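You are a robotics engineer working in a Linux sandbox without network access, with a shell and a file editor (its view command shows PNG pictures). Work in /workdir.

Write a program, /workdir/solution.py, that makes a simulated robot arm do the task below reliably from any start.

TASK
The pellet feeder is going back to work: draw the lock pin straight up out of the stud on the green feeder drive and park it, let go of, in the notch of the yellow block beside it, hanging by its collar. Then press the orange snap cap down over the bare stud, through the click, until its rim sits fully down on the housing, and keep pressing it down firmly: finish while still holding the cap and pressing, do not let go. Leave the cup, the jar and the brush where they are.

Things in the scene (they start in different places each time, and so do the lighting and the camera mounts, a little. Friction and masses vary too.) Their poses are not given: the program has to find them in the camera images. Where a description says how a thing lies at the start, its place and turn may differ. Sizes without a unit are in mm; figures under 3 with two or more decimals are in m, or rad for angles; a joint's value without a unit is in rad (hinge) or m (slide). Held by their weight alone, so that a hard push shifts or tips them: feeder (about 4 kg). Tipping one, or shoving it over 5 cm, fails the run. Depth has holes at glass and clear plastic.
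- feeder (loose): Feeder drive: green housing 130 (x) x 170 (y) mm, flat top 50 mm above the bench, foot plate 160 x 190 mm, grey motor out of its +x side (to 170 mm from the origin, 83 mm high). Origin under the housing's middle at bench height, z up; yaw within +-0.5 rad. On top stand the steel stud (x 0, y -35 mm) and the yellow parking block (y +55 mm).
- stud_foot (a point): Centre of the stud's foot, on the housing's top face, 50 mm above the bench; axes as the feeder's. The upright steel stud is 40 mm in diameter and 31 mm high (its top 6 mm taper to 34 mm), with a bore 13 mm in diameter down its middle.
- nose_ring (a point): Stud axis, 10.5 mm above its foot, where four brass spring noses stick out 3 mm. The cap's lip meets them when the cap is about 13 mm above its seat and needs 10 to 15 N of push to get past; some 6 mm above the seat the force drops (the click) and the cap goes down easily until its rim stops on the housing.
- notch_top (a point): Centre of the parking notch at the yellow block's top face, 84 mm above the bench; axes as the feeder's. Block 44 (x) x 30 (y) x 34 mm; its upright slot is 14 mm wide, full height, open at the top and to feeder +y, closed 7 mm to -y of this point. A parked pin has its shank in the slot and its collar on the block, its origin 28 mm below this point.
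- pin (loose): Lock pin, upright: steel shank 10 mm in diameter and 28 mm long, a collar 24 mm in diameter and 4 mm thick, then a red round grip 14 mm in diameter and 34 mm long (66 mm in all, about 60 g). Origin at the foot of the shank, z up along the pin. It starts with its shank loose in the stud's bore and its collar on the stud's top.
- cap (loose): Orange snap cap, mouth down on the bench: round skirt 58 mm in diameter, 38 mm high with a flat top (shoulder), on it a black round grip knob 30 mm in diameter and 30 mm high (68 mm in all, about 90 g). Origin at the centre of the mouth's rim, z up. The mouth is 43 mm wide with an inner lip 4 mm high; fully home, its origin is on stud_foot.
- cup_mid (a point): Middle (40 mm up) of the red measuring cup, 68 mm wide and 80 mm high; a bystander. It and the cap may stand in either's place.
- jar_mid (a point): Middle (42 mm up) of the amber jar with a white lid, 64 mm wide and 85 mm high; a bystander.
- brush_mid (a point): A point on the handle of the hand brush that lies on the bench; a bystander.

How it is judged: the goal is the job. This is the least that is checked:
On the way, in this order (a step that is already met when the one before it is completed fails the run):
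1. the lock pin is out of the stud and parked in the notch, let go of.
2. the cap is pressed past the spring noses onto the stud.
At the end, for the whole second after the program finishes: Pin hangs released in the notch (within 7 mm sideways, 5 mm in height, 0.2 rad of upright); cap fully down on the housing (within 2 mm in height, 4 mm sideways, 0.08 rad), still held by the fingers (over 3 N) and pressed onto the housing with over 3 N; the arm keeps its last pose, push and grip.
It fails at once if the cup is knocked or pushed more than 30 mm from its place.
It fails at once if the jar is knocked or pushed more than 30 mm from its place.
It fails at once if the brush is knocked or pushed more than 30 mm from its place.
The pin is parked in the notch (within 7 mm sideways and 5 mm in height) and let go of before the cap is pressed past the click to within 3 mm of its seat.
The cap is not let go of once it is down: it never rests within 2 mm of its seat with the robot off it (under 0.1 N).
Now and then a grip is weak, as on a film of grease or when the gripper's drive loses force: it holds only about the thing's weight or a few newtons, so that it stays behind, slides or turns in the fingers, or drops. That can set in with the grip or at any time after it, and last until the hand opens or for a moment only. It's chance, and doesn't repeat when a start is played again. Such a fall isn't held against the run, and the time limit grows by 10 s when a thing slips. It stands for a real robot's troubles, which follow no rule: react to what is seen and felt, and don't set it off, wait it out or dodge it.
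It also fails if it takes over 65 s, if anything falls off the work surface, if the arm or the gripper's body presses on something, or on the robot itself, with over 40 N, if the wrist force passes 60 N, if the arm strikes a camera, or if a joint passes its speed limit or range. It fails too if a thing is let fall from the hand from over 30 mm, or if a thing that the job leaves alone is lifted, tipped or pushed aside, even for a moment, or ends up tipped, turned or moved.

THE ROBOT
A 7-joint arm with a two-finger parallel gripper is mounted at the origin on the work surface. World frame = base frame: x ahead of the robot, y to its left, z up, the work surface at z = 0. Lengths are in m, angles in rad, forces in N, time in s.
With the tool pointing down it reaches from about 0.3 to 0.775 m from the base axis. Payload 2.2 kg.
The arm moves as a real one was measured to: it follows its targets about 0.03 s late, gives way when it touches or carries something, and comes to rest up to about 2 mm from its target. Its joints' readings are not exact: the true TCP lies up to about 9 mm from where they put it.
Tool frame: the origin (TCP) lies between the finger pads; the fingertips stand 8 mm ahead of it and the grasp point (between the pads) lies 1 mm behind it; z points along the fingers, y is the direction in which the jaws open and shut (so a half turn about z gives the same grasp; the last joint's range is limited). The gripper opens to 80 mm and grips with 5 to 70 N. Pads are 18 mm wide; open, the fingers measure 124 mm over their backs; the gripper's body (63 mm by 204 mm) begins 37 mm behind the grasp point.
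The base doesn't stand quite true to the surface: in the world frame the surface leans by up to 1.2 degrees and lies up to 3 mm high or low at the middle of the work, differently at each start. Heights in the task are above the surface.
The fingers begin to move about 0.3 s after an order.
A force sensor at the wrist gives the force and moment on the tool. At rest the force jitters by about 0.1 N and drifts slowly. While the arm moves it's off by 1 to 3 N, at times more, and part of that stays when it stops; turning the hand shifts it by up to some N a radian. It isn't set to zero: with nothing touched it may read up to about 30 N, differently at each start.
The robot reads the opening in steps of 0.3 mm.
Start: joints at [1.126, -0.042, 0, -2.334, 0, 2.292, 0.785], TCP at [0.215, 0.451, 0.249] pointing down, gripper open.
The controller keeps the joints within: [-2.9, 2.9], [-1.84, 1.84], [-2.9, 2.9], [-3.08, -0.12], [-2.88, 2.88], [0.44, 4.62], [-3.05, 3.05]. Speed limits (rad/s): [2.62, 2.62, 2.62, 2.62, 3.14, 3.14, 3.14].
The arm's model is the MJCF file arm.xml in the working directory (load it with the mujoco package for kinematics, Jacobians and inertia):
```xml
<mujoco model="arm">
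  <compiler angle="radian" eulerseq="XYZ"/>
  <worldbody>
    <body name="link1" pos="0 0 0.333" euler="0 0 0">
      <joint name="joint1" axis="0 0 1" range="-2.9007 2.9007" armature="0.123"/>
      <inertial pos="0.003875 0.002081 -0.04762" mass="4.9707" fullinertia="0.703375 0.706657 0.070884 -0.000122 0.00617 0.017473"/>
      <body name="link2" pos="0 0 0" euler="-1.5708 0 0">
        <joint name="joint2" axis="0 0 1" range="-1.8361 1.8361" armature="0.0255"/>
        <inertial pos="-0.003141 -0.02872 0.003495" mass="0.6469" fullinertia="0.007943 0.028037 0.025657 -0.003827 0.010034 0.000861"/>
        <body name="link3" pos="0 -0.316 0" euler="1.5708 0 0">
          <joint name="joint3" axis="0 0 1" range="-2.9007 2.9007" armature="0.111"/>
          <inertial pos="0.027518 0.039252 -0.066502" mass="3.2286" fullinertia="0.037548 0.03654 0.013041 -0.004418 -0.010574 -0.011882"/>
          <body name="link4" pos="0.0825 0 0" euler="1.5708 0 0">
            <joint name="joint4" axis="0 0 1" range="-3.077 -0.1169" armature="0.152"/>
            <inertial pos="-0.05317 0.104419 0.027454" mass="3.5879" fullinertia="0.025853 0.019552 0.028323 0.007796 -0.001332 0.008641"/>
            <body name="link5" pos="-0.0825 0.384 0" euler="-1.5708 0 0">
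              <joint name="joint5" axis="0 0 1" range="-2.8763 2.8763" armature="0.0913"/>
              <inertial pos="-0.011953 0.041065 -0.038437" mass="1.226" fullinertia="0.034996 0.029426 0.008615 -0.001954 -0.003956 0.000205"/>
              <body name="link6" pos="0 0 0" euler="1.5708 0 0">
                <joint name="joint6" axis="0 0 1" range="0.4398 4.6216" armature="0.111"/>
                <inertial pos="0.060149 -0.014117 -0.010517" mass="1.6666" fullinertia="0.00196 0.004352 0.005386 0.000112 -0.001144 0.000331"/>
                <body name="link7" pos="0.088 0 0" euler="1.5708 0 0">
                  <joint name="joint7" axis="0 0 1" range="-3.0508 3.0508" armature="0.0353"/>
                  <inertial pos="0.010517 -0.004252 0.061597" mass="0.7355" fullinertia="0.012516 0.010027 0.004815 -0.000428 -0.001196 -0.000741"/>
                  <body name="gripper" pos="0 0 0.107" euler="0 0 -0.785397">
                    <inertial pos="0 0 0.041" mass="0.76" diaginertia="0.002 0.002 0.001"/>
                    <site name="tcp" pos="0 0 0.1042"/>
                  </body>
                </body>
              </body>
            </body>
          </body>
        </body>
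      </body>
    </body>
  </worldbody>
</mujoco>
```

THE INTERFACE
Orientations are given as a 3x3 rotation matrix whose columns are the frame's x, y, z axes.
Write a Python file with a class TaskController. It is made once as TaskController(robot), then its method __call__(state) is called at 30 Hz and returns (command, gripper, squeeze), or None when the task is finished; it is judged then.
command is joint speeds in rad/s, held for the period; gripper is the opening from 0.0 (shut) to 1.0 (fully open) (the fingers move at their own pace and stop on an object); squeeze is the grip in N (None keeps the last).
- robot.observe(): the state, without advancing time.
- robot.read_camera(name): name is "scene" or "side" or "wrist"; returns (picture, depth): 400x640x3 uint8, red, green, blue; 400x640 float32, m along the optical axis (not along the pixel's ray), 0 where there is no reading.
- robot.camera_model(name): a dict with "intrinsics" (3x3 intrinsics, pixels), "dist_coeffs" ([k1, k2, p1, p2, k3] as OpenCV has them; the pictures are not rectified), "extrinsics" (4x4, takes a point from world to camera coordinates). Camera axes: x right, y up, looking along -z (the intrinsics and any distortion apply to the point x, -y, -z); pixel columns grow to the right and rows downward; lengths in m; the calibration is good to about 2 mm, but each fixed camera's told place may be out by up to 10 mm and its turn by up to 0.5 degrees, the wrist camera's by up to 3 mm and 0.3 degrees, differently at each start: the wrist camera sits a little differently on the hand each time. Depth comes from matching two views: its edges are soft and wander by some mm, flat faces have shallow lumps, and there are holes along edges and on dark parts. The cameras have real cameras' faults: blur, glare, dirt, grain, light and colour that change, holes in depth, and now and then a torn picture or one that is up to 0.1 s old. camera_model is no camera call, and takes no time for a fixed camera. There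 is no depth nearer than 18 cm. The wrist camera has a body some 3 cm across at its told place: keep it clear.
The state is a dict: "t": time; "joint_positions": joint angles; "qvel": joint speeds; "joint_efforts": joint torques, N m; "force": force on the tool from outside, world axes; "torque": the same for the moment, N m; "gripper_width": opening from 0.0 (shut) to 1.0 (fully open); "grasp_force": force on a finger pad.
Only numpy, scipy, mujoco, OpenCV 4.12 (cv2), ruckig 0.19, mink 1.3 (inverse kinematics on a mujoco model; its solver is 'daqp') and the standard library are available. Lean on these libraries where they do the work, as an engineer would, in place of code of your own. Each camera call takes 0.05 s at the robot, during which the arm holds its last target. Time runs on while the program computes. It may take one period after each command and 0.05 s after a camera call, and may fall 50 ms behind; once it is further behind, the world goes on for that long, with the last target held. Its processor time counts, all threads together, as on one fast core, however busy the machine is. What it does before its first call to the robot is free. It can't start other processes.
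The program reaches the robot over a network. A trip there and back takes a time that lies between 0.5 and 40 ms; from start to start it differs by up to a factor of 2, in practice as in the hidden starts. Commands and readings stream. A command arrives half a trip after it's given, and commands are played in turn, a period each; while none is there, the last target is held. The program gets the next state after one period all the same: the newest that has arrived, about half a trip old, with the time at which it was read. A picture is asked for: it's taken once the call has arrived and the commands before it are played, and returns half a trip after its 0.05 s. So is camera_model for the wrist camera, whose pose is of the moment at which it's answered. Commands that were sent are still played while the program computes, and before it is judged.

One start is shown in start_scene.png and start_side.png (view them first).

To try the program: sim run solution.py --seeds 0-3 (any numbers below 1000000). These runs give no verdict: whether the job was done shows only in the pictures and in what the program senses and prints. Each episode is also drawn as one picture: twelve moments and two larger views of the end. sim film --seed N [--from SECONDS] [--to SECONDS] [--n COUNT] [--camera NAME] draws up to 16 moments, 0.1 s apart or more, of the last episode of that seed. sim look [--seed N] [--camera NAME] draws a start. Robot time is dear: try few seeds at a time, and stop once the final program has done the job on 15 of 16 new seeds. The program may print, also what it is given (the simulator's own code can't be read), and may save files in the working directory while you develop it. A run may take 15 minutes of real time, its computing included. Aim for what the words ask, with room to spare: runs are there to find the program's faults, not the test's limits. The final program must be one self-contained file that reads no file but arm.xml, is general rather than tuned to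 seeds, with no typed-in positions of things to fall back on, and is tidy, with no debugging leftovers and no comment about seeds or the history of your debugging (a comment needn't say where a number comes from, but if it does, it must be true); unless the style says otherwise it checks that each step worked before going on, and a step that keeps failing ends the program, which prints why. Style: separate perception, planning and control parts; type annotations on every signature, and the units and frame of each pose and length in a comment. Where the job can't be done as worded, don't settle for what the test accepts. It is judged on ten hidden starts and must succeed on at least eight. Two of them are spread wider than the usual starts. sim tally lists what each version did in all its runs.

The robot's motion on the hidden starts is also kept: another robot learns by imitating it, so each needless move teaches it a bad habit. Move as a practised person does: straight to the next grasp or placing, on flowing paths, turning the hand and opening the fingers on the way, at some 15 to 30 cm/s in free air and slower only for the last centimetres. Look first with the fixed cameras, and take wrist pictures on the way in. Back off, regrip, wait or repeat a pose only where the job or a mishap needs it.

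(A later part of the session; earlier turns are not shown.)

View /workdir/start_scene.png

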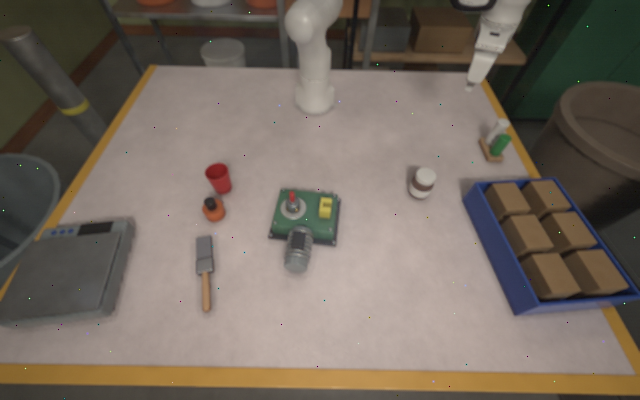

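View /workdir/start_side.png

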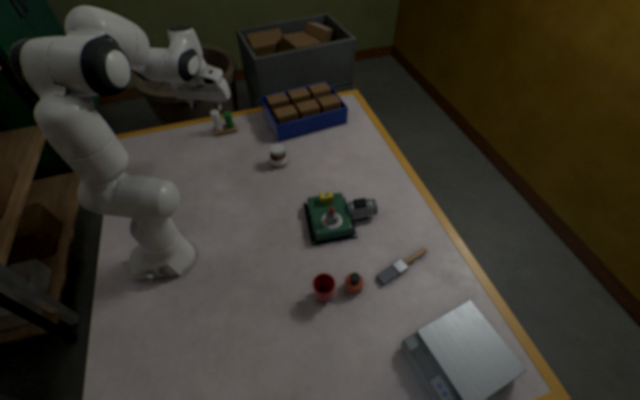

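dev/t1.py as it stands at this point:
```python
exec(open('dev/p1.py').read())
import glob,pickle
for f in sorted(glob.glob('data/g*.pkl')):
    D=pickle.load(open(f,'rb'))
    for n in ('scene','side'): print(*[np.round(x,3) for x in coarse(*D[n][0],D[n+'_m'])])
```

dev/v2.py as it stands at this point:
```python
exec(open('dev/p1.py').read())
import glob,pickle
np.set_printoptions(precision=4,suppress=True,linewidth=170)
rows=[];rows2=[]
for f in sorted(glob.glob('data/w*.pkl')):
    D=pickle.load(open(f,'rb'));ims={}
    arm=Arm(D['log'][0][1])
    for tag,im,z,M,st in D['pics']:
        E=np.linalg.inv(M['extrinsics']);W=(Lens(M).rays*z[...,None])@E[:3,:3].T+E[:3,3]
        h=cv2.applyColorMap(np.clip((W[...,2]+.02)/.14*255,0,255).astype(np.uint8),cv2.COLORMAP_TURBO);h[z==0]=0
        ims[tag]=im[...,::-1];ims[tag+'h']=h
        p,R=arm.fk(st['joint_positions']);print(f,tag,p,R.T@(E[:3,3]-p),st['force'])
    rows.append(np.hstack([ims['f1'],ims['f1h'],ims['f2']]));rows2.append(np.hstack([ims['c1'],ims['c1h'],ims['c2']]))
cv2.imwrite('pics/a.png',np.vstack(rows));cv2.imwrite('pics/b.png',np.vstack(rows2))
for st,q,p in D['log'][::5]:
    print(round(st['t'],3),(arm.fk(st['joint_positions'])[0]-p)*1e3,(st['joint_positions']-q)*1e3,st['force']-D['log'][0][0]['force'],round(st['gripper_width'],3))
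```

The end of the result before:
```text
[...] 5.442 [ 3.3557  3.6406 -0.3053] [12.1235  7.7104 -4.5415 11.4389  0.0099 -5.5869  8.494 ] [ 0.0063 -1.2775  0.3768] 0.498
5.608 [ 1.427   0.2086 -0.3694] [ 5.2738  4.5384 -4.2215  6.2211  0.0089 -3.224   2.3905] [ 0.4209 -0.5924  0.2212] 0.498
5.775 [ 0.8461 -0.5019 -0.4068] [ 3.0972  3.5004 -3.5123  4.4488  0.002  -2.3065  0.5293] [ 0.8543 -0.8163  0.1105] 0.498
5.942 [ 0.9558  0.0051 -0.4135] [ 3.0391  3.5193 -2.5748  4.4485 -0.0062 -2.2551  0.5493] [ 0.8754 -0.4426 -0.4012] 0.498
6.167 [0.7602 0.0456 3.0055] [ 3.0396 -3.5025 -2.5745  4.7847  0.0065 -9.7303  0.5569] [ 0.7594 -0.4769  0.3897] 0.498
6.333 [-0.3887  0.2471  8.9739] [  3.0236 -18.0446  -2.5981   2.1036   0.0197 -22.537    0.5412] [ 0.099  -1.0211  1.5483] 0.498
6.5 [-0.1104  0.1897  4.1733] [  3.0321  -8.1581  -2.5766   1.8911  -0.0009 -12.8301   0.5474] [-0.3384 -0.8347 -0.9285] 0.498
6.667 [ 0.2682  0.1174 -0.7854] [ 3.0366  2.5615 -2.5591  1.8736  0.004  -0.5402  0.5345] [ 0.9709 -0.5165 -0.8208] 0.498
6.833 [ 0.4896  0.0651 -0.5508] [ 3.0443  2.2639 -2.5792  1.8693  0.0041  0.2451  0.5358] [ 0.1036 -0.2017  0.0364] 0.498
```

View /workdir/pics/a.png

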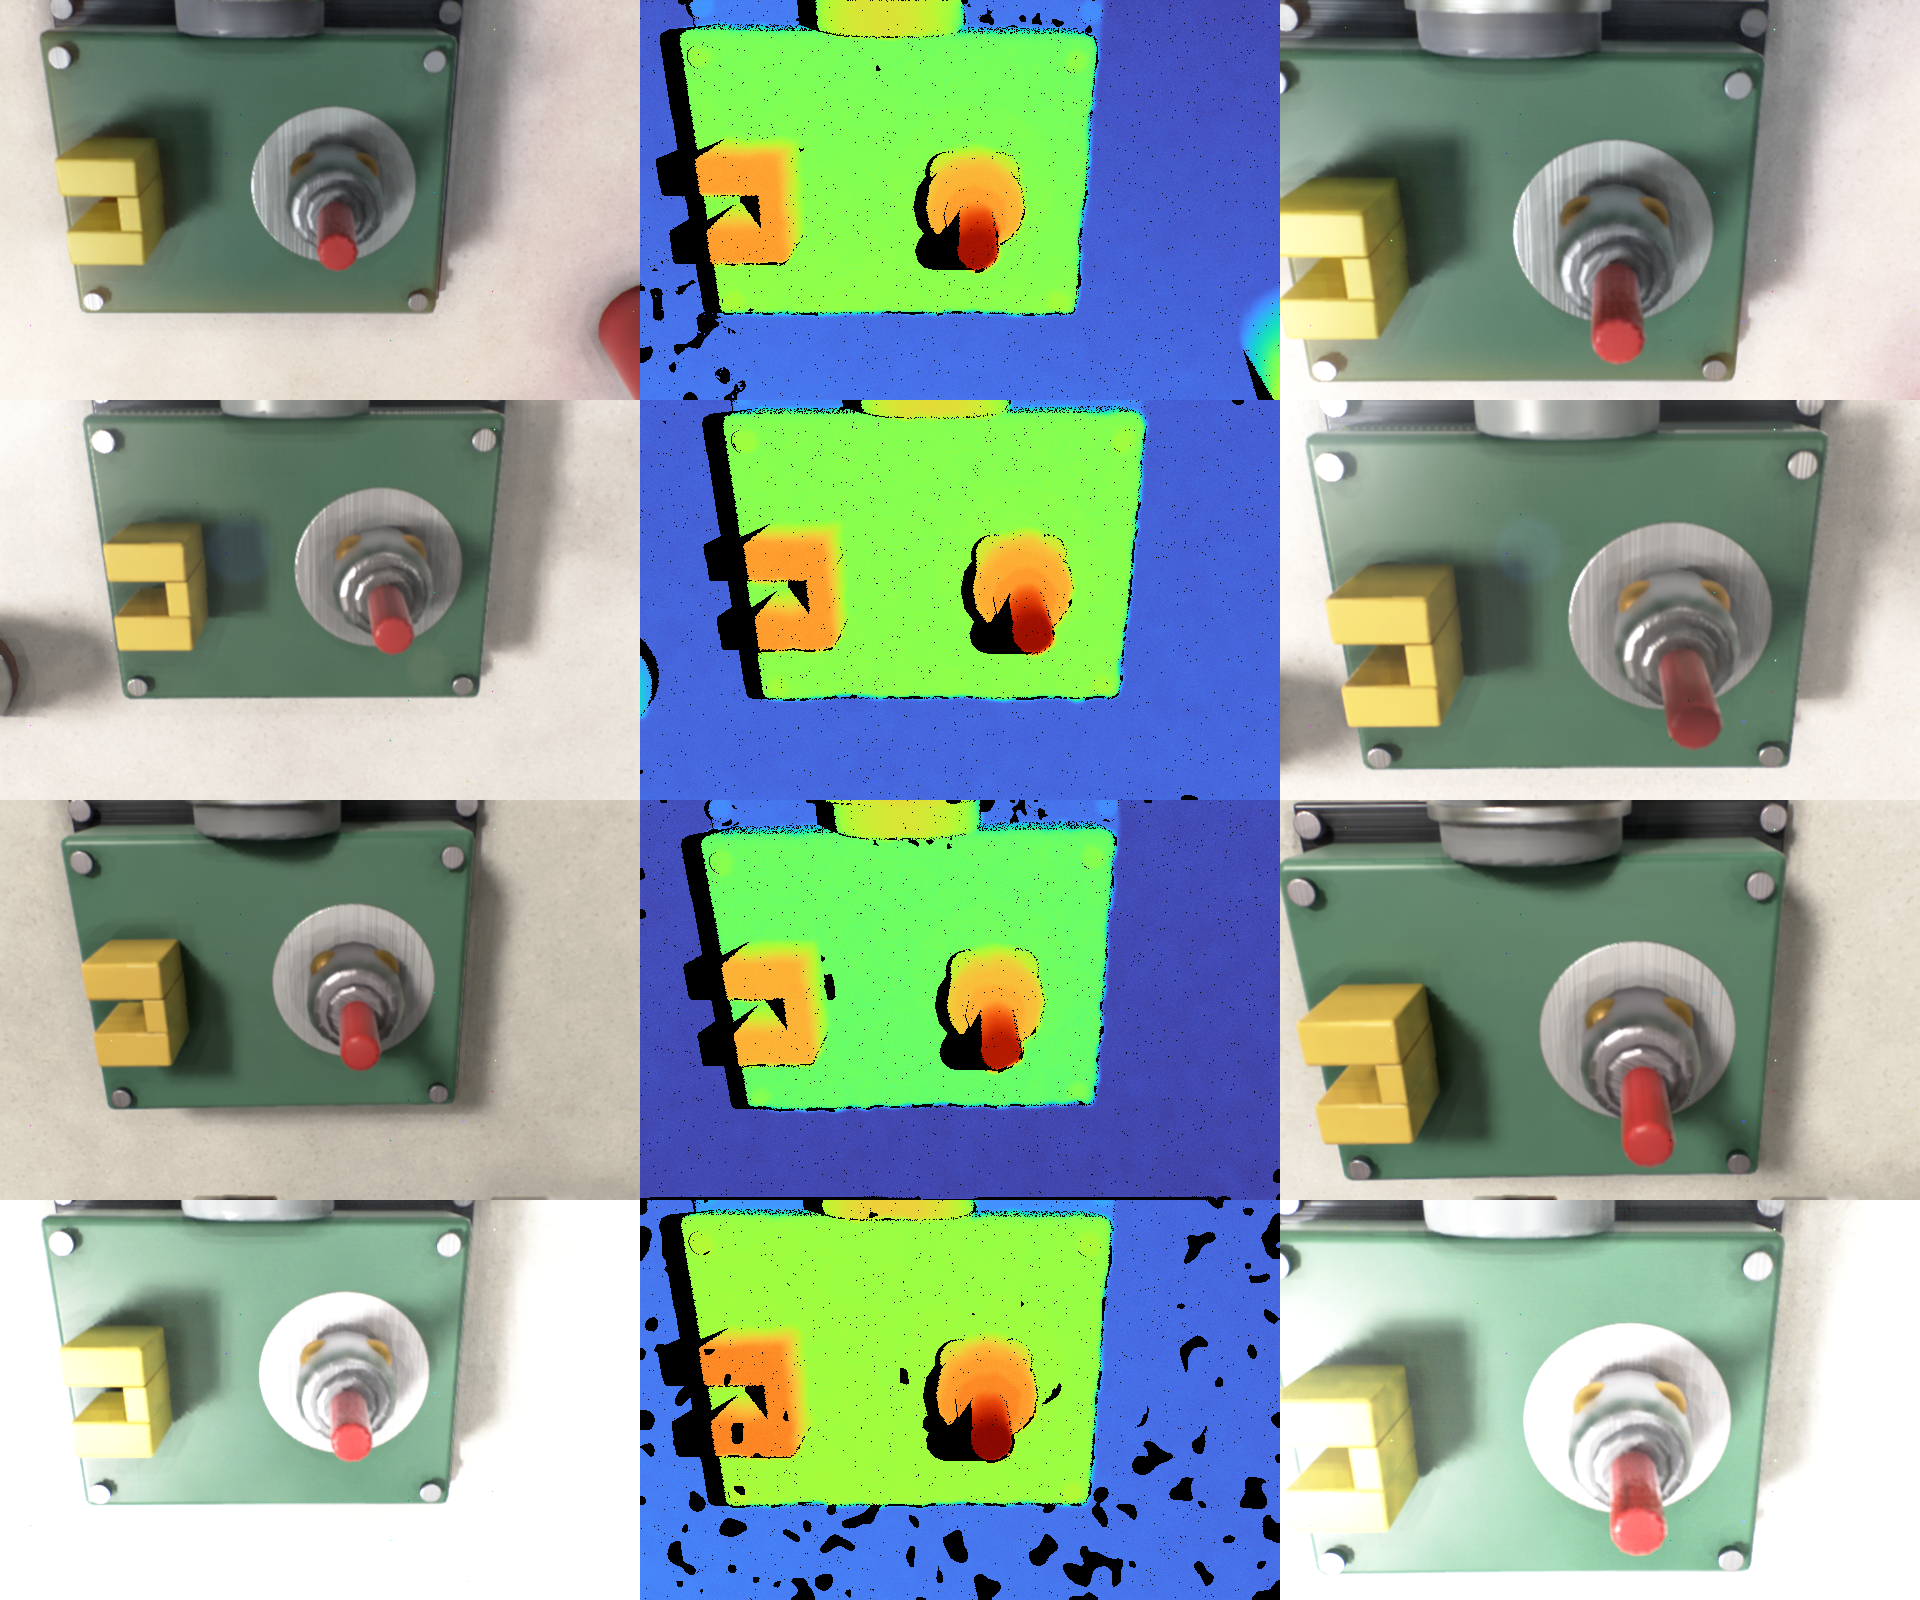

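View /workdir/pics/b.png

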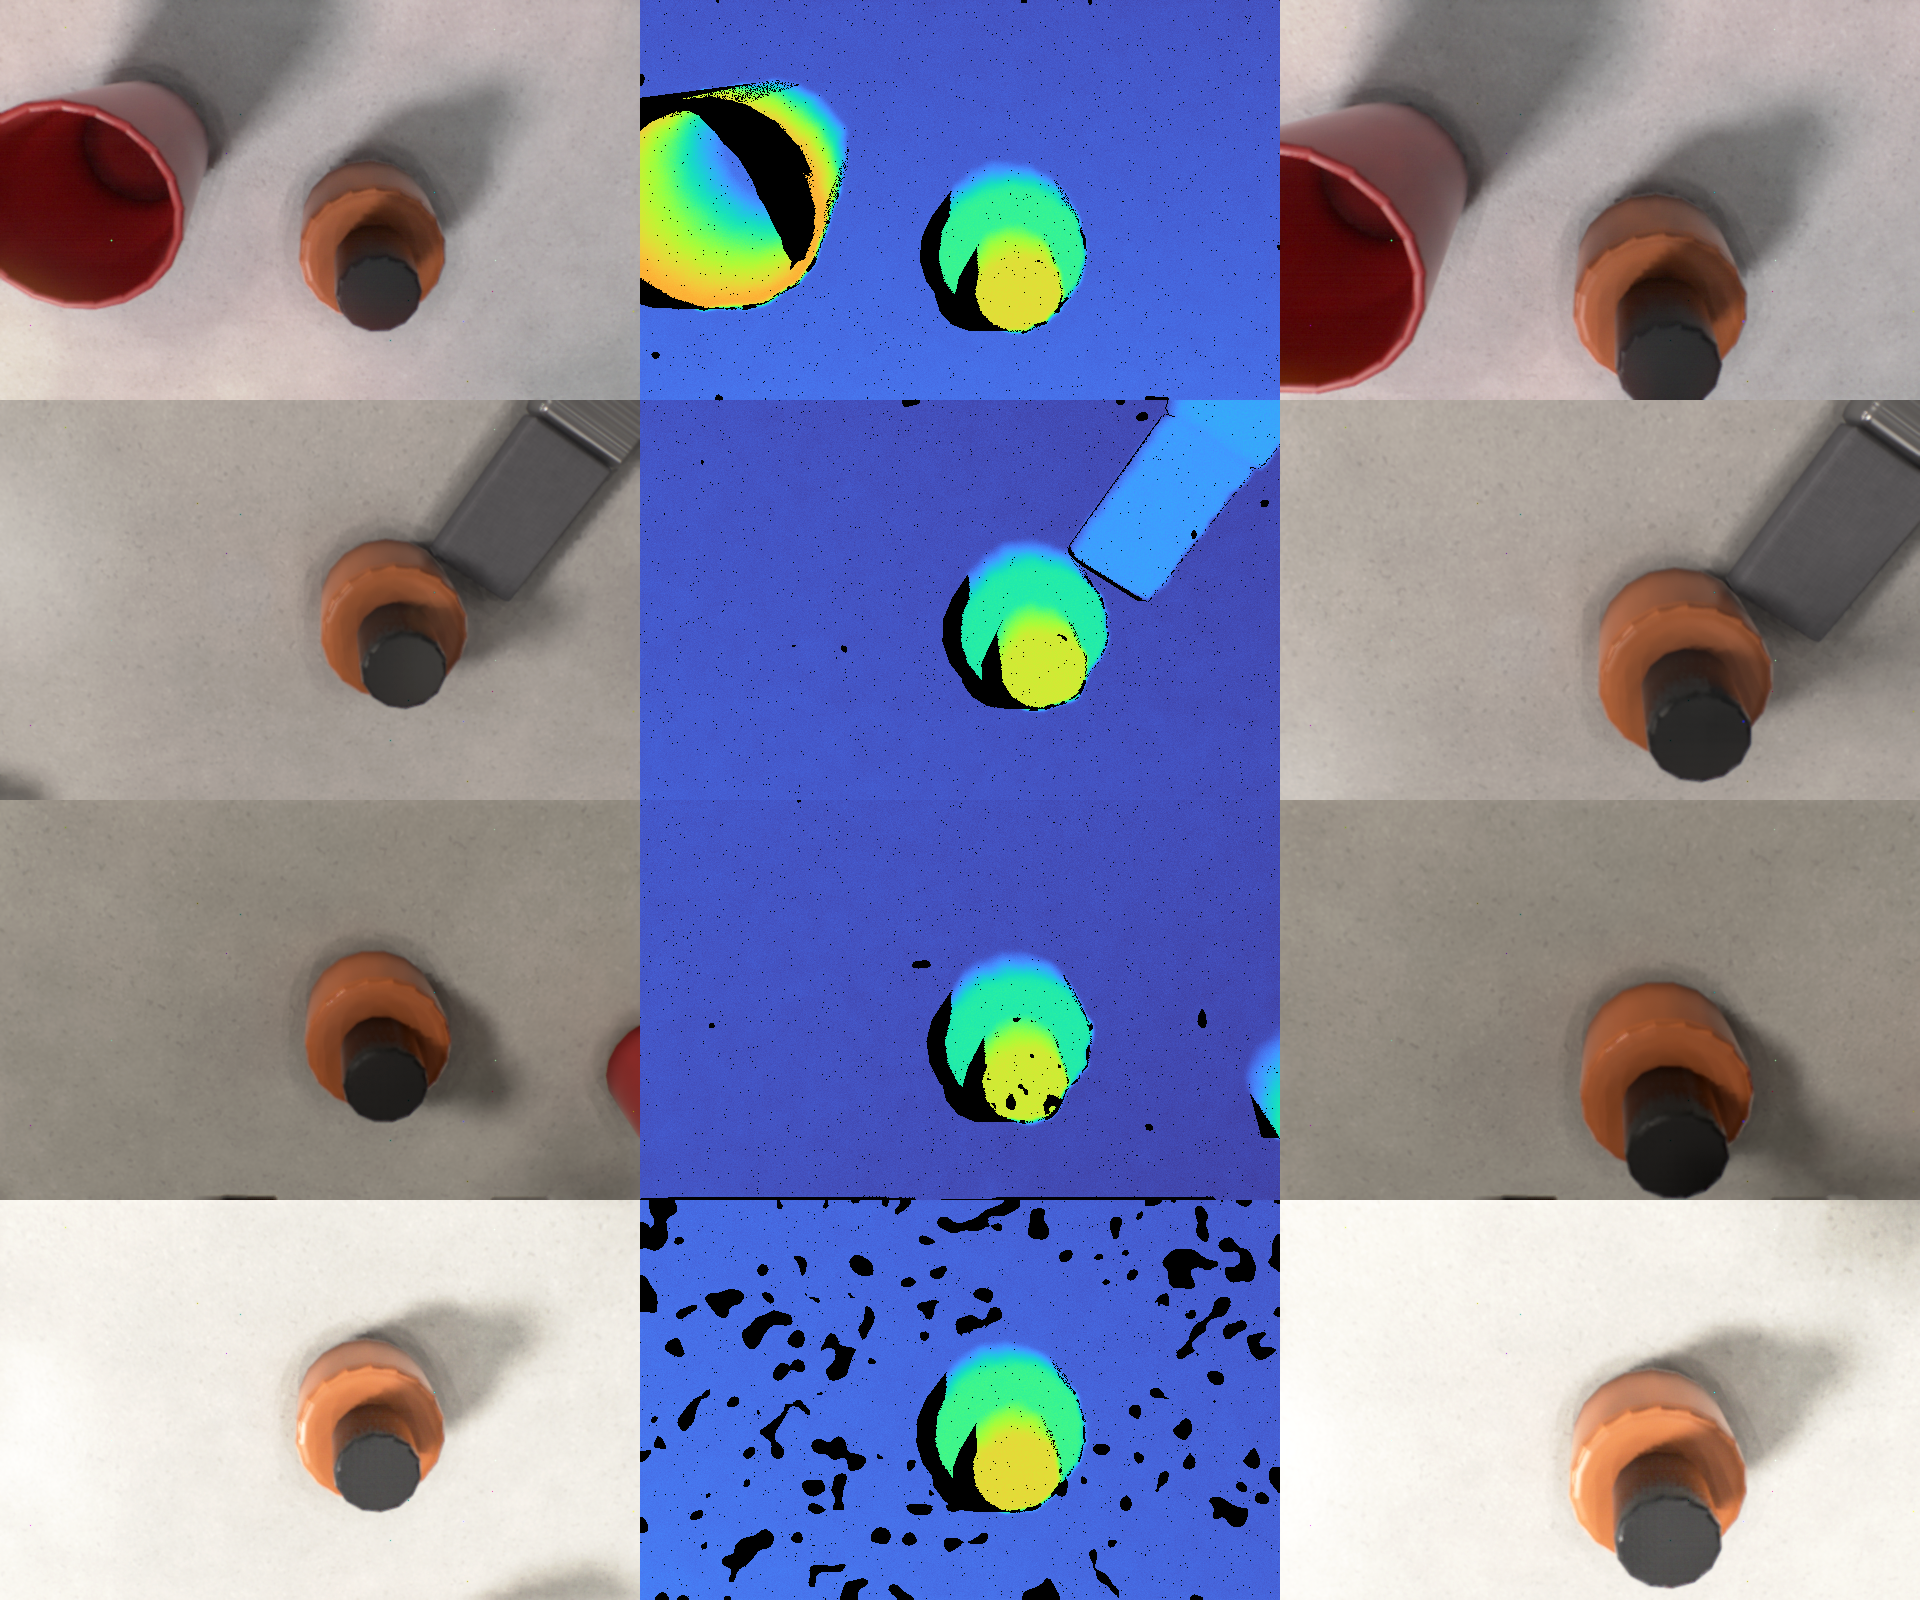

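```bash
cd /workdir; cat > dev/a_head.py <<'E'
"""Park the feeder's lock pin in its notch, then press the snap cap home and hold it.

The file has four parts: perception (pictures to poses), planning (poses to paths),
control (paths to joint speeds) and the task, which strings them together.

Units are m, rad, N and s. Points and poses are in the world (base) frame unless a
comment names another; "height" is measured from the bench or the face named.
"""
from __future__ import annotations

from collections import deque
from dataclasses import dataclass
from typing import Any, Callable, Generator, Optional

import cv2
import mink
import mujoco
import numpy as np
import ruckig
from scipy.spatial.transform import Rotation

cv2.setNumThreads(1)

Array = np.ndarray
State = dict[str, Any]
Steps = Generator[None, None, Any]  # an activity that yields once per control period

PERIOD = 1.0 / 30.0  # s

# Feeder, m, in the feeder's frame.
HOUSING_SIZE = (0.130, 0.170)
HOUSING_HEIGHT = 0.050
STUD_Y = -0.035
STUD_HEIGHT = 0.031  # above the housing
STUD_TO_NOTCH = 0.090  # along y
BLOCK_SIZE = (0.044, 0.030, 0.034)
DISC_RADIUS = 0.035  # the flat steel disc round the stud's foot, as the wrist camera shows it

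# Pin and cap, m; heights are from each one's origin along its own z.
SHANK_RADIUS, SHANK_LENGTH = 0.005, 0.028
COLLAR_RADIUS, COLLAR_TOP = 0.012, 0.032
GRIP_RADIUS, PIN_LENGTH = 0.007, 0.066
SKIRT_RADIUS, SKIRT_HEIGHT = 0.029, 0.038
KNOB_RADIUS, CAP_HEIGHT = 0.015, 0.068

# Gripper, m, in the tool frame.
FULL_OPENING = 0.080
FINGERTIP = 0.008  # ahead of the TCP
FINGER_HALF_WIDTH, FINGER_THICKNESS = 0.010, 0.022
BODY_HALF_SIZE = (0.032, 0.102)


class TaskFailure(Exception):
    """A step cannot be done; the text says why."""


@dataclass(frozen=True)
class Pose:
    """A frame in its parent frame: origin (m) and axes (the matrix's columns)."""

    position: Array
    axes: Array

    def apply(self, points: Any) -> Array:
        """Points (m) of this frame in the parent frame."""
        return np.asarray(points) @ self.axes.T + self.position

    def local(self, points: Any) -> Array:
        """Points (m) of the parent frame in this frame."""
        return (np.asarray(points) - self.position) @ self.axes

    def shifted(self, x: float = 0.0, y: float = 0.0, z: float = 0.0) -> Pose:
        """This frame moved along its own axes (m)."""
        return Pose(self.apply([x, y, z]), self.axes)

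    def turned(self, axis: str, angle: float) -> Pose:
        """This frame turned about one of its own axes (rad)."""
        return Pose(self.position, self.axes @ Rotation.from_euler(axis, angle).as_matrix())

    def inverse(self) -> Pose:
        return Pose(-self.position @ self.axes, self.axes.T)

    def __matmul__(self, other: Pose) -> Pose:
        return Pose(self.apply(other.position), self.axes @ other.axes)

    @property
    def up(self) -> Array:
        return self.axes[:, 2]

    @property
    def yaw(self) -> float:
        return float(np.arctan2(self.axes[1, 0], self.axes[0, 0]))


def axes_from(up: Array, yaw: float) -> Array:
    """Axes with z along `up` and x as near as can be to the heading `yaw` (rad)."""
    z = up / np.linalg.norm(up)
    y = np.cross(z, [np.cos(yaw), np.sin(yaw), 0.0])
    y /= np.linalg.norm(y)
    return np.column_stack([np.cross(y, z), y, z])


E
cat > dev/b_perc.py <<'E'
# ======================================================================================
# Perception
# ======================================================================================


class Lens:
    """A camera's projection. Camera frame: x right, y up, looking along -z."""

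    def __init__(self, model: dict[str, Any]) -> None:
        self.matrix = np.asarray(model["intrinsics"], float)
        self.distortion = np.asarray(model["dist_coeffs"], float)
        coarse = np.stack(np.meshgrid(np.arange(160), np.arange(100)), -1) * 4.0 + 1.5
        flat = cv2.undistortPoints(coarse.reshape(-1, 1, 2), self.matrix, self.distortion)
        flat = cv2.resize(flat.reshape(100, 160, 2).astype(np.float32), (640, 400))
        # Each pixel's ray, camera frame, scaled to a depth of 1.
        self.rays = np.dstack([flat[..., 0], -flat[..., 1], -np.ones((400, 640), np.float32)])

    def project(self, points: Array) -> Array:
        """Pixels (column, row) of points (m, camera frame)."""
        pixels, _ = cv2.projectPoints(points * [1.0, -1.0, -1.0], np.zeros(3), np.zeros(3),
                                      self.matrix, self.distortion)
        return pixels[:, 0]


@dataclass(frozen=True)
class Shot:
    """A picture, its depth (m) and the camera's pose in the world when it was taken."""

    picture: Array
    depth: Array
    lens: Lens
    camera: Pose

    def project(self, points: Array) -> Array:
        """Pixels (column, row) of world points (m)."""
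        return self.lens.project(self.camera.local(points))

    def cloud(self, stride: int = 1) -> tuple[Array, Array]:
        """World points (m) and colours of the pixels that have depth."""
        cut = np.s_[2:-2:stride, 2:-2:stride]
        depth = self.depth[cut]
        valid = depth > 0
        points = self.camera.apply(self.lens.rays[cut][valid] * depth[valid][:, None])
        return points, cv2.medianBlur(self.picture, 3)[cut][valid].astype(np.float32)


def tint(colours: Array, weights: tuple[float, float, float]) -> Array:
    """A weighted sum of red, green and blue, as a share of the brightness."""
    colours = colours.astype(np.float32)
    return (colours @ np.float32(weights)) / (colours @ np.ones(3, np.float32) + 20.0)


GREEN = (-0.5, 1.0, -0.5)
NOT_GREEN = (0.5, -1.0, 0.5)
RED = (1.0, -1.0, 0.0)
WARM = (1.0, 0.0, -1.0)  # yellow and orange


def fit_plane(points: Array, tolerances: tuple[float, ...]) -> Pose:
    """The near-level plane that most points (m) lie on, as a frame with z along its normal."""
    points = points[::max(1, len(points) // 3000)]
    centre = np.median(points, axis=0)
    design = np.column_stack([points[:, :2] - centre[:2], np.ones(len(points))])
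    plane = np.array([0.0, 0.0, centre[2]])
    for tolerance in tolerances:
        near = np.abs(points[:, 2] - design @ plane) < tolerance
        plane = np.linalg.lstsq(design[near], points[near, 2], rcond=None)[0]
    return Pose(np.array([centre[0], centre[1], plane[2]]),
                axes_from(np.array([-plane[0], -plane[1], 1.0]), 0.0))


def densest(points: Array, radius: float) -> Array:
    """The middle (x, y) of the thickest cluster of points, of about this radius (m)."""
    flat = points[::max(1, len(points) // 300), :2]
    near = np.linalg.norm(flat[:, None] - flat[None], axis=2) < radius
    return flat[near[near.sum(axis=1).argmax()]].mean(axis=0)


def within(points: Array, centre: Array, radius: float) -> Array:
    """Which points lie within `radius` (m) of `centre`, in x and y."""
    return np.hypot(points[:, 0] - centre[0], points[:, 1] - centre[1]) < radius


def between(values: Array, low: float, high: float) -> Array:
    return (values > low) & (values < high)


class Survey:
    """A fixed camera's view of the work area: good to about a centimetre."""

    def __init__(self, shot: Shot) -> None:
        points, colours = shot.cloud()
        inside = (between(np.hypot(points[:, 0], points[:, 1]), 0.25, 0.88) & (points[:, 0] > 0.15)
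                  & (np.abs(points[:, 1]) < 0.55) & between(points[:, 2], -0.05, 0.18))
        if inside.sum() < 3000:
            raise TaskFailure("a fixed camera does not show the bench")
        self.bench = fit_plane(points[inside], (0.02, 0.01, 0.005))
        self.points = self.bench.local(points[inside])  # m, bench frame: z is the height
        white = np.median(colours[inside][np.abs(self.points[:, 2]) < 0.005][::10], axis=0)
        self.colours = colours[inside] * (160.0 / np.maximum(white, 1.0))

    def find_stud(self) -> Optional[Pose]:
        """The stud's foot with the feeder's axes, from the outline of the green housing."""
        height = self.points[:, 2]
        top = np.abs(height - HOUSING_HEIGHT) < 0.009
        green = top & (tint(self.colours, GREEN) > 0.03)
        if green.sum() < 100:
            return None
        centre = densest(self.points[green], 0.10)
        votes = 1.0 * green + 0.3 * top - 1.0 * (height < 0.025)
        near = within(self.points, centre, 0.15)
        flat, votes = self.points[near, :2] - centre, votes[near]
        cell, count = 0.0025, 121
        window = tuple(int(round(size / cell)) | 1 for size in HOUSING_SIZE[::-1])
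        best = (-np.inf, np.zeros(2), 0.0)
        for yaw in np.arange(-0.9, 0.9, 0.025):
            turn = np.array([[np.cos(yaw), -np.sin(yaw)], [np.sin(yaw), np.cos(yaw)]])
            cells = np.rint(flat @ turn / cell).astype(int) + count // 2
            grid = np.bincount(cells[:, 0] * count + cells[:, 1], votes, count * count)
            score = cv2.boxFilter(grid.reshape(count, count), -1, window, normalize=False,
                                  borderType=cv2.BORDER_CONSTANT)
            if score.max() > best[0]:
                peak = np.array(np.unravel_index(score.argmax(), score.shape)) - count // 2
                best = (score.max(), centre + turn @ peak * cell, yaw)
        housing = self.bench.shifted(*best[1], HOUSING_HEIGHT).turned("z", best[2])
        return housing.shifted(y=STUD_Y)

    def find_cap(self) -> Optional[Pose]:
        """The origin of the cap where it stands on the bench: an orange skirt under a knob."""
        height = self.points[:, 2]
        orange = is_orange(self.colours) & between(height, 0.012, 0.048)
        for _ in range(6):
            if orange.sum() < 20:
                break
            centre = densest(self.points[orange], SKIRT_RADIUS)
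            near = within(self.points, centre, 0.033)
            knob = near & between(height, 0.052, 0.080)
            taller = near & (height > 0.080)
            around = within(self.points, centre, 0.06) & ~within(self.points, centre, 0.045)
            dark = knob & (self.colours.max(axis=1) < 90.0) & (tint(self.colours, RED) < 0.2)
            if (dark.sum() >= max(5, 0.4 * knob.sum(), 2 * taller.sum())
                    and np.mean(height[around] < 0.03) > 0.5):
                return self.bench.shifted(*np.median(self.points[dark, :2], axis=0))
            orange &= ~within(self.points, centre, 0.04)
        return None

    def obstacles(self, height: float) -> Array:
        """World points (m) on the things that stand higher than `height` (m), less the specks."""
        tall = self.points[self.points[:, 2] > height]
        _, first, counts = np.unique(np.rint(tall[:, :2] / 0.006).astype(int) @ [1000, 1],
                                     return_index=True, return_counts=True)
        return self.bench.apply(tall[first[counts >= 2]])


def is_orange(colours: Array) -> Array:
    """Which colours are the cap's: more yellow than the cup's, stronger than wood or card."""
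    hue, saturation, _ = cv2.cvtColor(np.float32(colours)[None], cv2.COLOR_RGB2HSV)[0].T
    return between(hue, 9.0, 36.0) & (saturation > 0.42)


def cylinder(radius: float, bottom: float, top: float) -> Array:
    """Points (m) on the two end circles of a cylinder about z."""
    angles = np.linspace(0.0, 2.0 * np.pi, 32, endpoint=False)
    ring = radius * np.column_stack([np.cos(angles), np.sin(angles)])
    return np.vstack([np.column_stack([ring, np.full(len(ring), z)]) for z in (bottom, top)])


BLOCK_CORNERS = np.array([[x, y, z] for x in (-0.5, 0.5) for y in (-0.5, 0.5)
                          for z in (-1.0, 0.0)]) * BLOCK_SIZE  # m, from the notch's top


def fit_outline(shot: Shot, colour: tuple[float, float, float], shape: Callable[[Array], Array],
                spread: tuple[float, ...], reach: int = 16) -> tuple[Array, float]:
    """Fit a convex thing's outline to the edges where its colour ends in the picture.

    `shape` gives the thing's corners (m, world) for a vector of unknowns, which start at 0 and
    are expected within `spread`; edges are sought within `reach` pixels.
    Returns the unknowns and the share of the outline in view that lies on an edge.
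    """
    scale = np.append(spread, 1.0)  # the last unknown is the blur's widening, in pixels
    unknowns = np.zeros(len(scale))
    share = 0.0
    for span in (reach, reach // 2, 5, 4):
        corners = shot.project(shape(unknowns[:-1]))
        hull = cv2.convexHull(corners.astype(np.float32), returnPoints=False)[:, 0]
        following = np.roll(hull, -1)
        sides = corners[following] - corners[hull]
        ends = np.cumsum(np.linalg.norm(sides, axis=1))
        place = np.interp((np.arange(120) + 0.5) / 120 * ends[-1], np.append(0.0, ends),
                          np.arange(len(hull) + 1))
        side, fraction = place.astype(int), (place % 1.0)[:, None]
        normals = sides[side][:, ::-1] * [1.0, -1.0]
        normals /= np.linalg.norm(normals, axis=1, keepdims=True)

        def samples(pixels: Array) -> Array:
            return pixels[hull[side]] * (1.0 - fraction) + pixels[following[side]] * fraction

        points = samples(corners)
        steps = np.arange(-span - 1, span + 2)
        lines = (points[:, None] + steps[:, None] * normals[:, None]).astype(np.float32)
        in_view = ((lines > 1.0) & (lines < [638.0, 398.0])).all(axis=(1, 2))
        if in_view.sum() < 15:
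            return unknowns[:-1], 0.0
        profiles = tint(cv2.remap(shot.picture, lines, None, cv2.INTER_LINEAR), colour)
        profiles = cv2.GaussianBlur(profiles, (5, 3), 1.0)
        drop = profiles[:, :-2] - profiles[:, 2:]
        weight = np.maximum(drop - 0.7 * drop.max(axis=1, keepdims=True), 0.0) + 1e-9
        weight *= np.abs(np.arange(drop.shape[1]) - drop.argmax(axis=1)[:, None]) <= 2
        offsets = weight @ steps[1:-1] / weight.sum(axis=1) - unknowns[-1]
        found = in_view & (drop.max(axis=1) > 0.008)

        nudges = np.diag(0.01 * scale)[:-1, :-1]
        slopes = [((samples(shot.project(shape(unknowns[:-1] + nudge))) - points) * normals)
                  .sum(axis=1) / 0.01 for nudge in nudges]
        jacobian = np.column_stack(slopes + [np.ones(len(points))])
        change = np.zeros(len(scale))  # in units of `scale`
        for softness in np.geomspace(span, 0.8, 6):
            trust = found / (1.0 + ((offsets - jacobian @ change) / softness) ** 2) ** 2
            normal = jacobian.T @ (jacobian * trust[:, None]) + 4.0 * np.eye(len(scale))
            change = np.linalg.solve(normal, jacobian.T @ (offsets * trust) - 4.0 * unknowns / scale)
        unknowns += change * scale
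        share = (found & (np.abs(offsets - jacobian @ change) < 1.5)).sum() / in_view.sum()
    return unknowns[:-1], float(share)


def fit_standing(shot: Shot, colour: tuple[float, float, float], corners: Array, guess: Pose,
                 reach: int = 16) -> Optional[Pose]:
    """Slide a thing (corners in m, in its own frame) in its x and y until its outline fits."""
    shift, share = fit_outline(shot, colour, lambda u: guess.shifted(*u).apply(corners),
                               (0.01, 0.01), reach)
    return guess.shifted(*shift) if share > 0.55 else None


@dataclass(frozen=True)
class Feeder:
    """The stud's foot and the notch's top, both with the feeder's axes."""

    stud: Pose
    notch: Pose


def locate_feeder(shot: Shot, guess: Pose) -> Optional[Feeder]:
    """Measure the feeder in a wrist picture, given the stud's foot to within 3 cm."""
    points, colours = shot.cloud(3)
    rough = guess.local(points)
    face = (within(rough, np.array([0.0, -STUD_Y]), 0.10) & (np.abs(rough[:, 2]) < 0.02)
            & (tint(colours, GREEN) > 0.02))
    if face.sum() < 500:
        return None
    plane = fit_plane(points[face], (0.008, 0.003, 0.0015))
    top = Pose(plane.apply(plane.local(guess.position) * [1.0, 1.0, 0.0]),
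               axes_from(plane.up, guess.yaw))
    local = top.local(points)
    stud = within(local, np.zeros(2), 0.045) & between(local[:, 2], 0.022, 0.040)
    block = (within(local, np.array([0.0, STUD_TO_NOTCH]), 0.05)
             & (np.abs(local[:, 2] - BLOCK_SIZE[2]) < 0.003) & (tint(colours, WARM) > 0.07))
    if stud.sum() < 30 or block.sum() < 30:
        return None
    stud_xy, block_xy = (np.percentile(local[part, :2], [3, 97], axis=0).mean(axis=0)
                         for part in (stud, block))
    foot = fit_standing(shot, NOT_GREEN, cylinder(DISC_RADIUS, 0.0, 0.0)[:32], top.shifted(*stud_xy))
    if foot is None:
        return None

    def facing(frame: Pose, point: Array) -> Pose:
        x, y, _ = frame.local(point)
        return frame.turned("z", float(np.arctan2(-x, y)))

    foot = facing(foot, top.apply([*block_xy, 0.0]))
    notch = fit_standing(shot, WARM, BLOCK_CORNERS, foot.shifted(0.0, STUD_TO_NOTCH, BLOCK_SIZE[2]))
    if notch is None:
        return None
    foot = facing(foot, notch.position)
    if abs(foot.local(notch.position)[1] - STUD_TO_NOTCH) > 0.003:
        return None
    return Feeder(foot, Pose(notch.position, foot.axes))


def locate_pin(shot: Shot, guess: Pose) -> Optional[Pose]:
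    """The origin of the upright pin in a wrist picture, if it is within some mm of `guess`."""
    return fit_standing(shot, RED, cylinder(GRIP_RADIUS, COLLAR_TOP, PIN_LENGTH), guess, 20)


def locate_cap(shot: Shot, guess: Pose) -> Optional[Pose]:
    """The origin of the upright cap in a wrist picture, given it to within 3 cm."""
    points, colours = shot.cloud(3)
    rough = guess.local(points)
    ground = np.abs(rough[:, 2]) < 0.018
    if ground.sum() < 500:
        return None
    plane = fit_plane(points[ground], (0.008, 0.003, 0.0015))
    base = Pose(plane.apply(plane.local(guess.position) * [1.0, 1.0, 0.0]),
                axes_from(plane.up, guess.yaw))
    local = base.local(points)
    shoulder = (within(local, np.zeros(2), 0.06) & (np.abs(local[:, 2] - SKIRT_HEIGHT) < 0.003)
                & is_orange(colours))
    if shoulder.sum() < 50:
        return None
    shoulder &= within(local, np.median(local[shoulder], axis=0), 0.045)
    centre, _ = cv2.minEnclosingCircle(local[shoulder, :2].astype(np.float32))
    return fit_standing(shot, WARM, cylinder(SKIRT_RADIUS, 0.0, SKIRT_HEIGHT), base.shifted(*centre))


E
cat > dev/t2.py <<'E'
exec(open('dev/a_head.py').read()+open('dev/b_perc.py').read())
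import glob,pickle,time
np.set_printoptions(precision=1,suppress=True,linewidth=170)
def mk(im,z,M):
    E=np.linalg.inv(M['extrinsics']);return Shot(im,z,Lens(M),Pose(E[:3,3],E[:3,:3]))
for f in sorted(glob.glob('data/g*.pkl')):
    D=pickle.load(open(f,'rb'))
    for n in ('scene','side'):
      for k in range(2):
        t=time.time();S=Survey(mk(*D[n][k],D[n+'_m']));s=S.find_stud();c=S.find_cap();t=time.time()-t
        print(f,n,s and (s.position*1e3,round(s.yaw,2)),c and c.position*1e3,round(t,3))
_f=fit_outline
def fit_outline(*a,**k):
    r=_f(*a,**k);print('     ',r[0]*1e3,round(r[1],2),end='');return r
for f in sorted(glob.glob('data/w*.pkl')):
    D=pickle.load(open(f,'rb'));fx,yaw,cap,c=D['coarse']
    for tag,im,z,M,st in D['pics']:
        sh=mk(im,z,M);t=time.time()
        if tag[0]=='f':
            g=Pose(np.r_[fx,.05+c@np.r_[fx,1]],axes_from(np.array([0,0,1.]),yaw)).shifted(y=STUD_Y)
            F=locate_feeder(sh,g);p=F and locate_pin(sh,F.stud.shifted(z=.003))
            print('\n',tag,F and (F.stud.position*1e3,F.stud.up*1e3,round(F.stud.yaw,4),F.stud.local(F.notch.position)*1e3),p and F.stud.local(p.position)*1e3,round(time.time()-t,3))
        else:
            C=locate_cap(sh,Pose(np.r_[cap,c@np.r_[cap,1]],np.eye(3)));print('\n',tag,C and (C.position*1e3,C.up*1e3),round(time.time()-t,3))
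E
OMP_NUM_THREADS=1 python dev/t2.py
```

```text
data/g0_591.pkl scene (array([432. , 155.6,  46.3]), -0.4) [ 691.4 -109.7   -8.7] 0.054
data/g0_591.pkl scene (array([431.6, 156.1,  46.3]), -0.4) [ 691.4 -108.9   -8.6] 0.041
data/g0_591.pkl side None [ 698.5 -114.1   -0.1] 0.024
data/g0_591.pkl side None [ 698.  -115.1    0.2] 0.025
data/g1_2264.pkl scene (array([564.1,  31.9,  42.4]), 0.45) [ 527.1 -265.9   -8. ] 0.05
data/g1_2264.pkl scene (array([565.5,  30. ,  42.3]), 0.45) [ 525.7 -267.9   -8.1] 0.046
data/g1_2264.pkl side (array([565.3,  29.4,  46. ]), 0.45) [ 518.9 -271.5   -2.3] 0.033
data/g1_2264.pkl side (array([567.6,  26.9,  46. ]), 0.43) [ 516.3 -276.9   -2.2] 0.034
data/g2_7172.pkl scene (array([411.2,  91.4,  44.2]), 0.07) [ 531.7 -173.8   -3.9] 0.047
data/g2_7172.pkl scene (array([411.7,  89.4,  44.4]), 0.1) [ 531.5 -173.3   -3.8] 0.044
data/g2_7172.pkl side (array([421.9,  91.7,  38.7]), 0.1) [ 526.9 -180.7   -8.6] 0.04
data/g2_7172.pkl side (array([421.1,  91.2,  38.4]), 0.1) [ 525.5 -180.9   -8.7] 0.036
data/g3_7905.pkl scene (array([670.8, 153.1,  58.2]), 0.1) [ 542.  -117.3    4.4] 0.041
data/g3_7905.pkl scene (array([671.2, 152.9,  58.2]), 0.1) [ 541.6 -118.     4.4] 0.041
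data/g3_7905.pkl side (array([676.4, 157.8,  49.9]), 0.1) [ 535.6 -121.8   -3.2] 0.033
data/g3_7905.pkl side (array([675.1, 155. ,  49.6]), 0.05) [ 535.7 -121.8   -3.2] 0.034
data/g4_17865.pkl scene (array([599.9, 186.1,  58.6]), -0.43) None 0.04
data/g4_17865.pkl scene (array([598.9, 185. ,  58.7]), -0.43) None 0.036
data/g4_17865.pkl side (array([601.3, 183.9,  53.6]), -0.43) [702.3 153.1   1.9] 0.046
data/g4_17865.pkl side (array([598.7, 184.6,  53.3]), -0.5) None 0.052
data/g5_3479.pkl scene (array([615.2, -20.6,  51.4]), -0.2) [ 586.1 -233.8   -1.4] 0.04
data/g5_3479.pkl scene (array([615.9, -17.5,  51.4]), -0.2) [ 585.7 -234.    -1.5] 0.044
data/g5_3479.pkl side (array([616.3, -12.1,  54. ]), -0.2) [ 572.9 -238.    -0.9] 0.042
data/g5_3479.pkl side (array([616.8, -12.4,  53.8]), -0.2) [ 573.  -239.9   -1.1] 0.044
data/g6_7935.pkl scene (array([568.3,  16.9,  56.5]), -0.12) [ 684.3 -168.1    4.4] 0.048
data/g6_7935.pkl scene (array([568.8,  17.4,  56.6]), -0.12) [ 684.1 -168.2    4.5] 0.04
data/g6_7935.pkl side (array([572.3,  29.5,  50.6]), -0.15) [ 675.6 -169.4   -0.7] 0.035
data/g6_7935.pkl side (array([574.8,  27.2,  50.5]), -0.1) [ 678.2 -169.2   -0.7] 0.032
data/g7_4250.pkl scene (array([659.3, 103.8,  55.3]), -0.23) [ 619.9 -123.8    0.8] 0.039
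data/g7_4250.pkl scene (array([656.6, 102.7,  55.1]), -0.25) [ 621.5 -128.4    0.7] 0.041
data/g7_4250.pkl side (array([661.9, 106.6,  57.6]), -0.23) [ 610.6 -137.     3.2] 0.034
data/g7_4250.pkl side (array([660.9, 102.8,  57.3]), -0.23) [ 609.4 -137.6    2.9] 0.032
      [-5.6 -0.3] 0.96      [-1.  -0.5] 0.89      [0.2 0.2] 0.95
 f0 (array([557.2,  32.1,  44.5]), array([ 32.4,   3.5, 999.5]), 0.4478, array([-0. , 89.5, 34. ])) [0.2 0.2 3. ] 0.013
      [-5.5 -0.5] 0.96      [-1.4 -0.5] 0.88      [0.2 0.1] 0.94
 f1 (array([557.2,  32. ,  44.5]), array([ 32. ,   3.8, 999.5]), 0.4473, array([-0. , 89.5, 34. ])) [0.2 0.1 3. ] 0.012
      [-5.7 -0.4] 0.92      [-0.9 -0.2] 0.89      [0.4 0.2] 0.84
 f2 (array([557.4,  32.3,  44.7]), array([ 31.7,   2.9, 999.5]), 0.4476, array([-0. , 89.8, 34. ])) [0.4 0.2 3. ] 0.012
      [0.1 0. ] 0.82
 c1 (array([ 512.2, -263.7,   -4. ]), array([ 30.4,  -3.2, 999.5])) 0.007
      [-1.1  0.2] 0.76
 c2 (array([ 512.5, -263.5,   -3.9]), array([ 30.7,  -3.9, 999.5])) 0.006
      [-5.3 -0.7] 0.96      [-1.2 -0.5] 0.98      [0.2 0.2] 1.0
 f0 (array([429.1, 146.8,  45.7]), array([   8.3,   -4.2, 1000. ]), -0.4097, array([ 0. , 89.5, 34. ])) [0.2 0.2 3. ] 0.012
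      [-5.1 -0.8] 0.96      [-1.  -0.5] 1.0      [0.2 0.1] 0.99
 f1 (array([429.2, 146.7,  45.7]), array([   8.4,   -4.3, 1000. ]), -0.4095, array([-0. , 89.5, 34. ])) [0.2 0.1 3. ] 0.012
      [-5.7 -0.9] 0.93      [ 3.  -0.8] 0.7      [0.4 0.2] 0.82
 f2 (array([429. , 147.2,  46. ]), array([  9. ,  -5.6, 999.9]), -0.4101, array([-0. , 89.3, 34. ])) [0.4 0.2 3. ] 0.012
      [-0.6  0.1] 0.82
 c1 (array([ 682.9, -118.6,   -7.8]), array([  8.2, -10.6, 999.9])) 0.007
      [-0.6  0.2] 0.78
 c2 (array([ 683.1, -118.2,   -7.8]), array([  8.5, -10.7, 999.9])) 0.007
      [-5.1 -0.8] 0.94      [-1.4 -0.3] 0.9      [-0.   0.3] 1.0
 f0 (array([404.4,  85.3,  41.3]), array([  -6.2,   -2.6, 1000. ]), 0.0815, array([ 0. , 89.8, 34. ])) [-0.   0.3  3. ] 0.012
      [-4.9 -1. ] 0.94      [-1.3 -0.2] 0.91      [-0.1  0.3] 0.98
 f1 (array([404.5,  85.2,  41.3]), array([  -5. ,   -2.3, 1000. ]), 0.0818, array([ 0. , 89.8, 34. ])) [-0.1  0.3  3. ] 0.012
      [-6.1 -0.5] 0.93      [-1.1 -0.3] 0.9      [0.1 0.3] 0.92
 f2 (array([404.4,  85.5,  41.7]), array([  -5. ,   -3.8, 1000. ]), 0.0825, array([-0. , 89.7, 34. ])) [0.1 0.3 3. ] 0.012
      [-1.6  0. ] 0.82
 c1 (array([ 516.2, -175.9,   -8.1]), array([ -4.9,  -9.8, 999.9])) 0.007
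      [-0.7  0.6] 0.78
 c2 (array([ 516.4, -175.8,   -7.9]), array([ -6. , -10.2, 999.9])) 0.007
      [-5.1 -0.2] 0.95      [-2.7 -0.5] 0.79      [0. 0.] 0.97
 f0 (array([669.6, 150.9,  48.9]), array([ 14.1, -10.7, 999.8]), 0.0941, array([-0. , 89.6, 34. ])) [0. 0. 3.] 0.012
      [-5.3 -0.4] 0.95      [-1.8 -0.5] 0.88      [ 0.  -0.1] 0.97
 f1 (array([669.7, 150.7,  48.9]), array([ 13.3, -10.1, 999.9]), 0.0958, array([ 0. , 89.5, 34. ])) [ 0.  -0.1  3. ] 0.012
      [-5.9 -0.3] 0.95      [ 1.9 -0.6] 0.19
 f2 None None 0.009
      [-0.4  0.1] 0.81
 c1 (array([ 534.6, -116.3,   -3.1]), array([ 14.4, -16. , 999.8])) 0.006
      [-0.9  0.3] 0.76
 c2 (array([ 534.7, -116.1,   -2.9]), array([ 14.4, -16.4, 999.8])) 0.006
```

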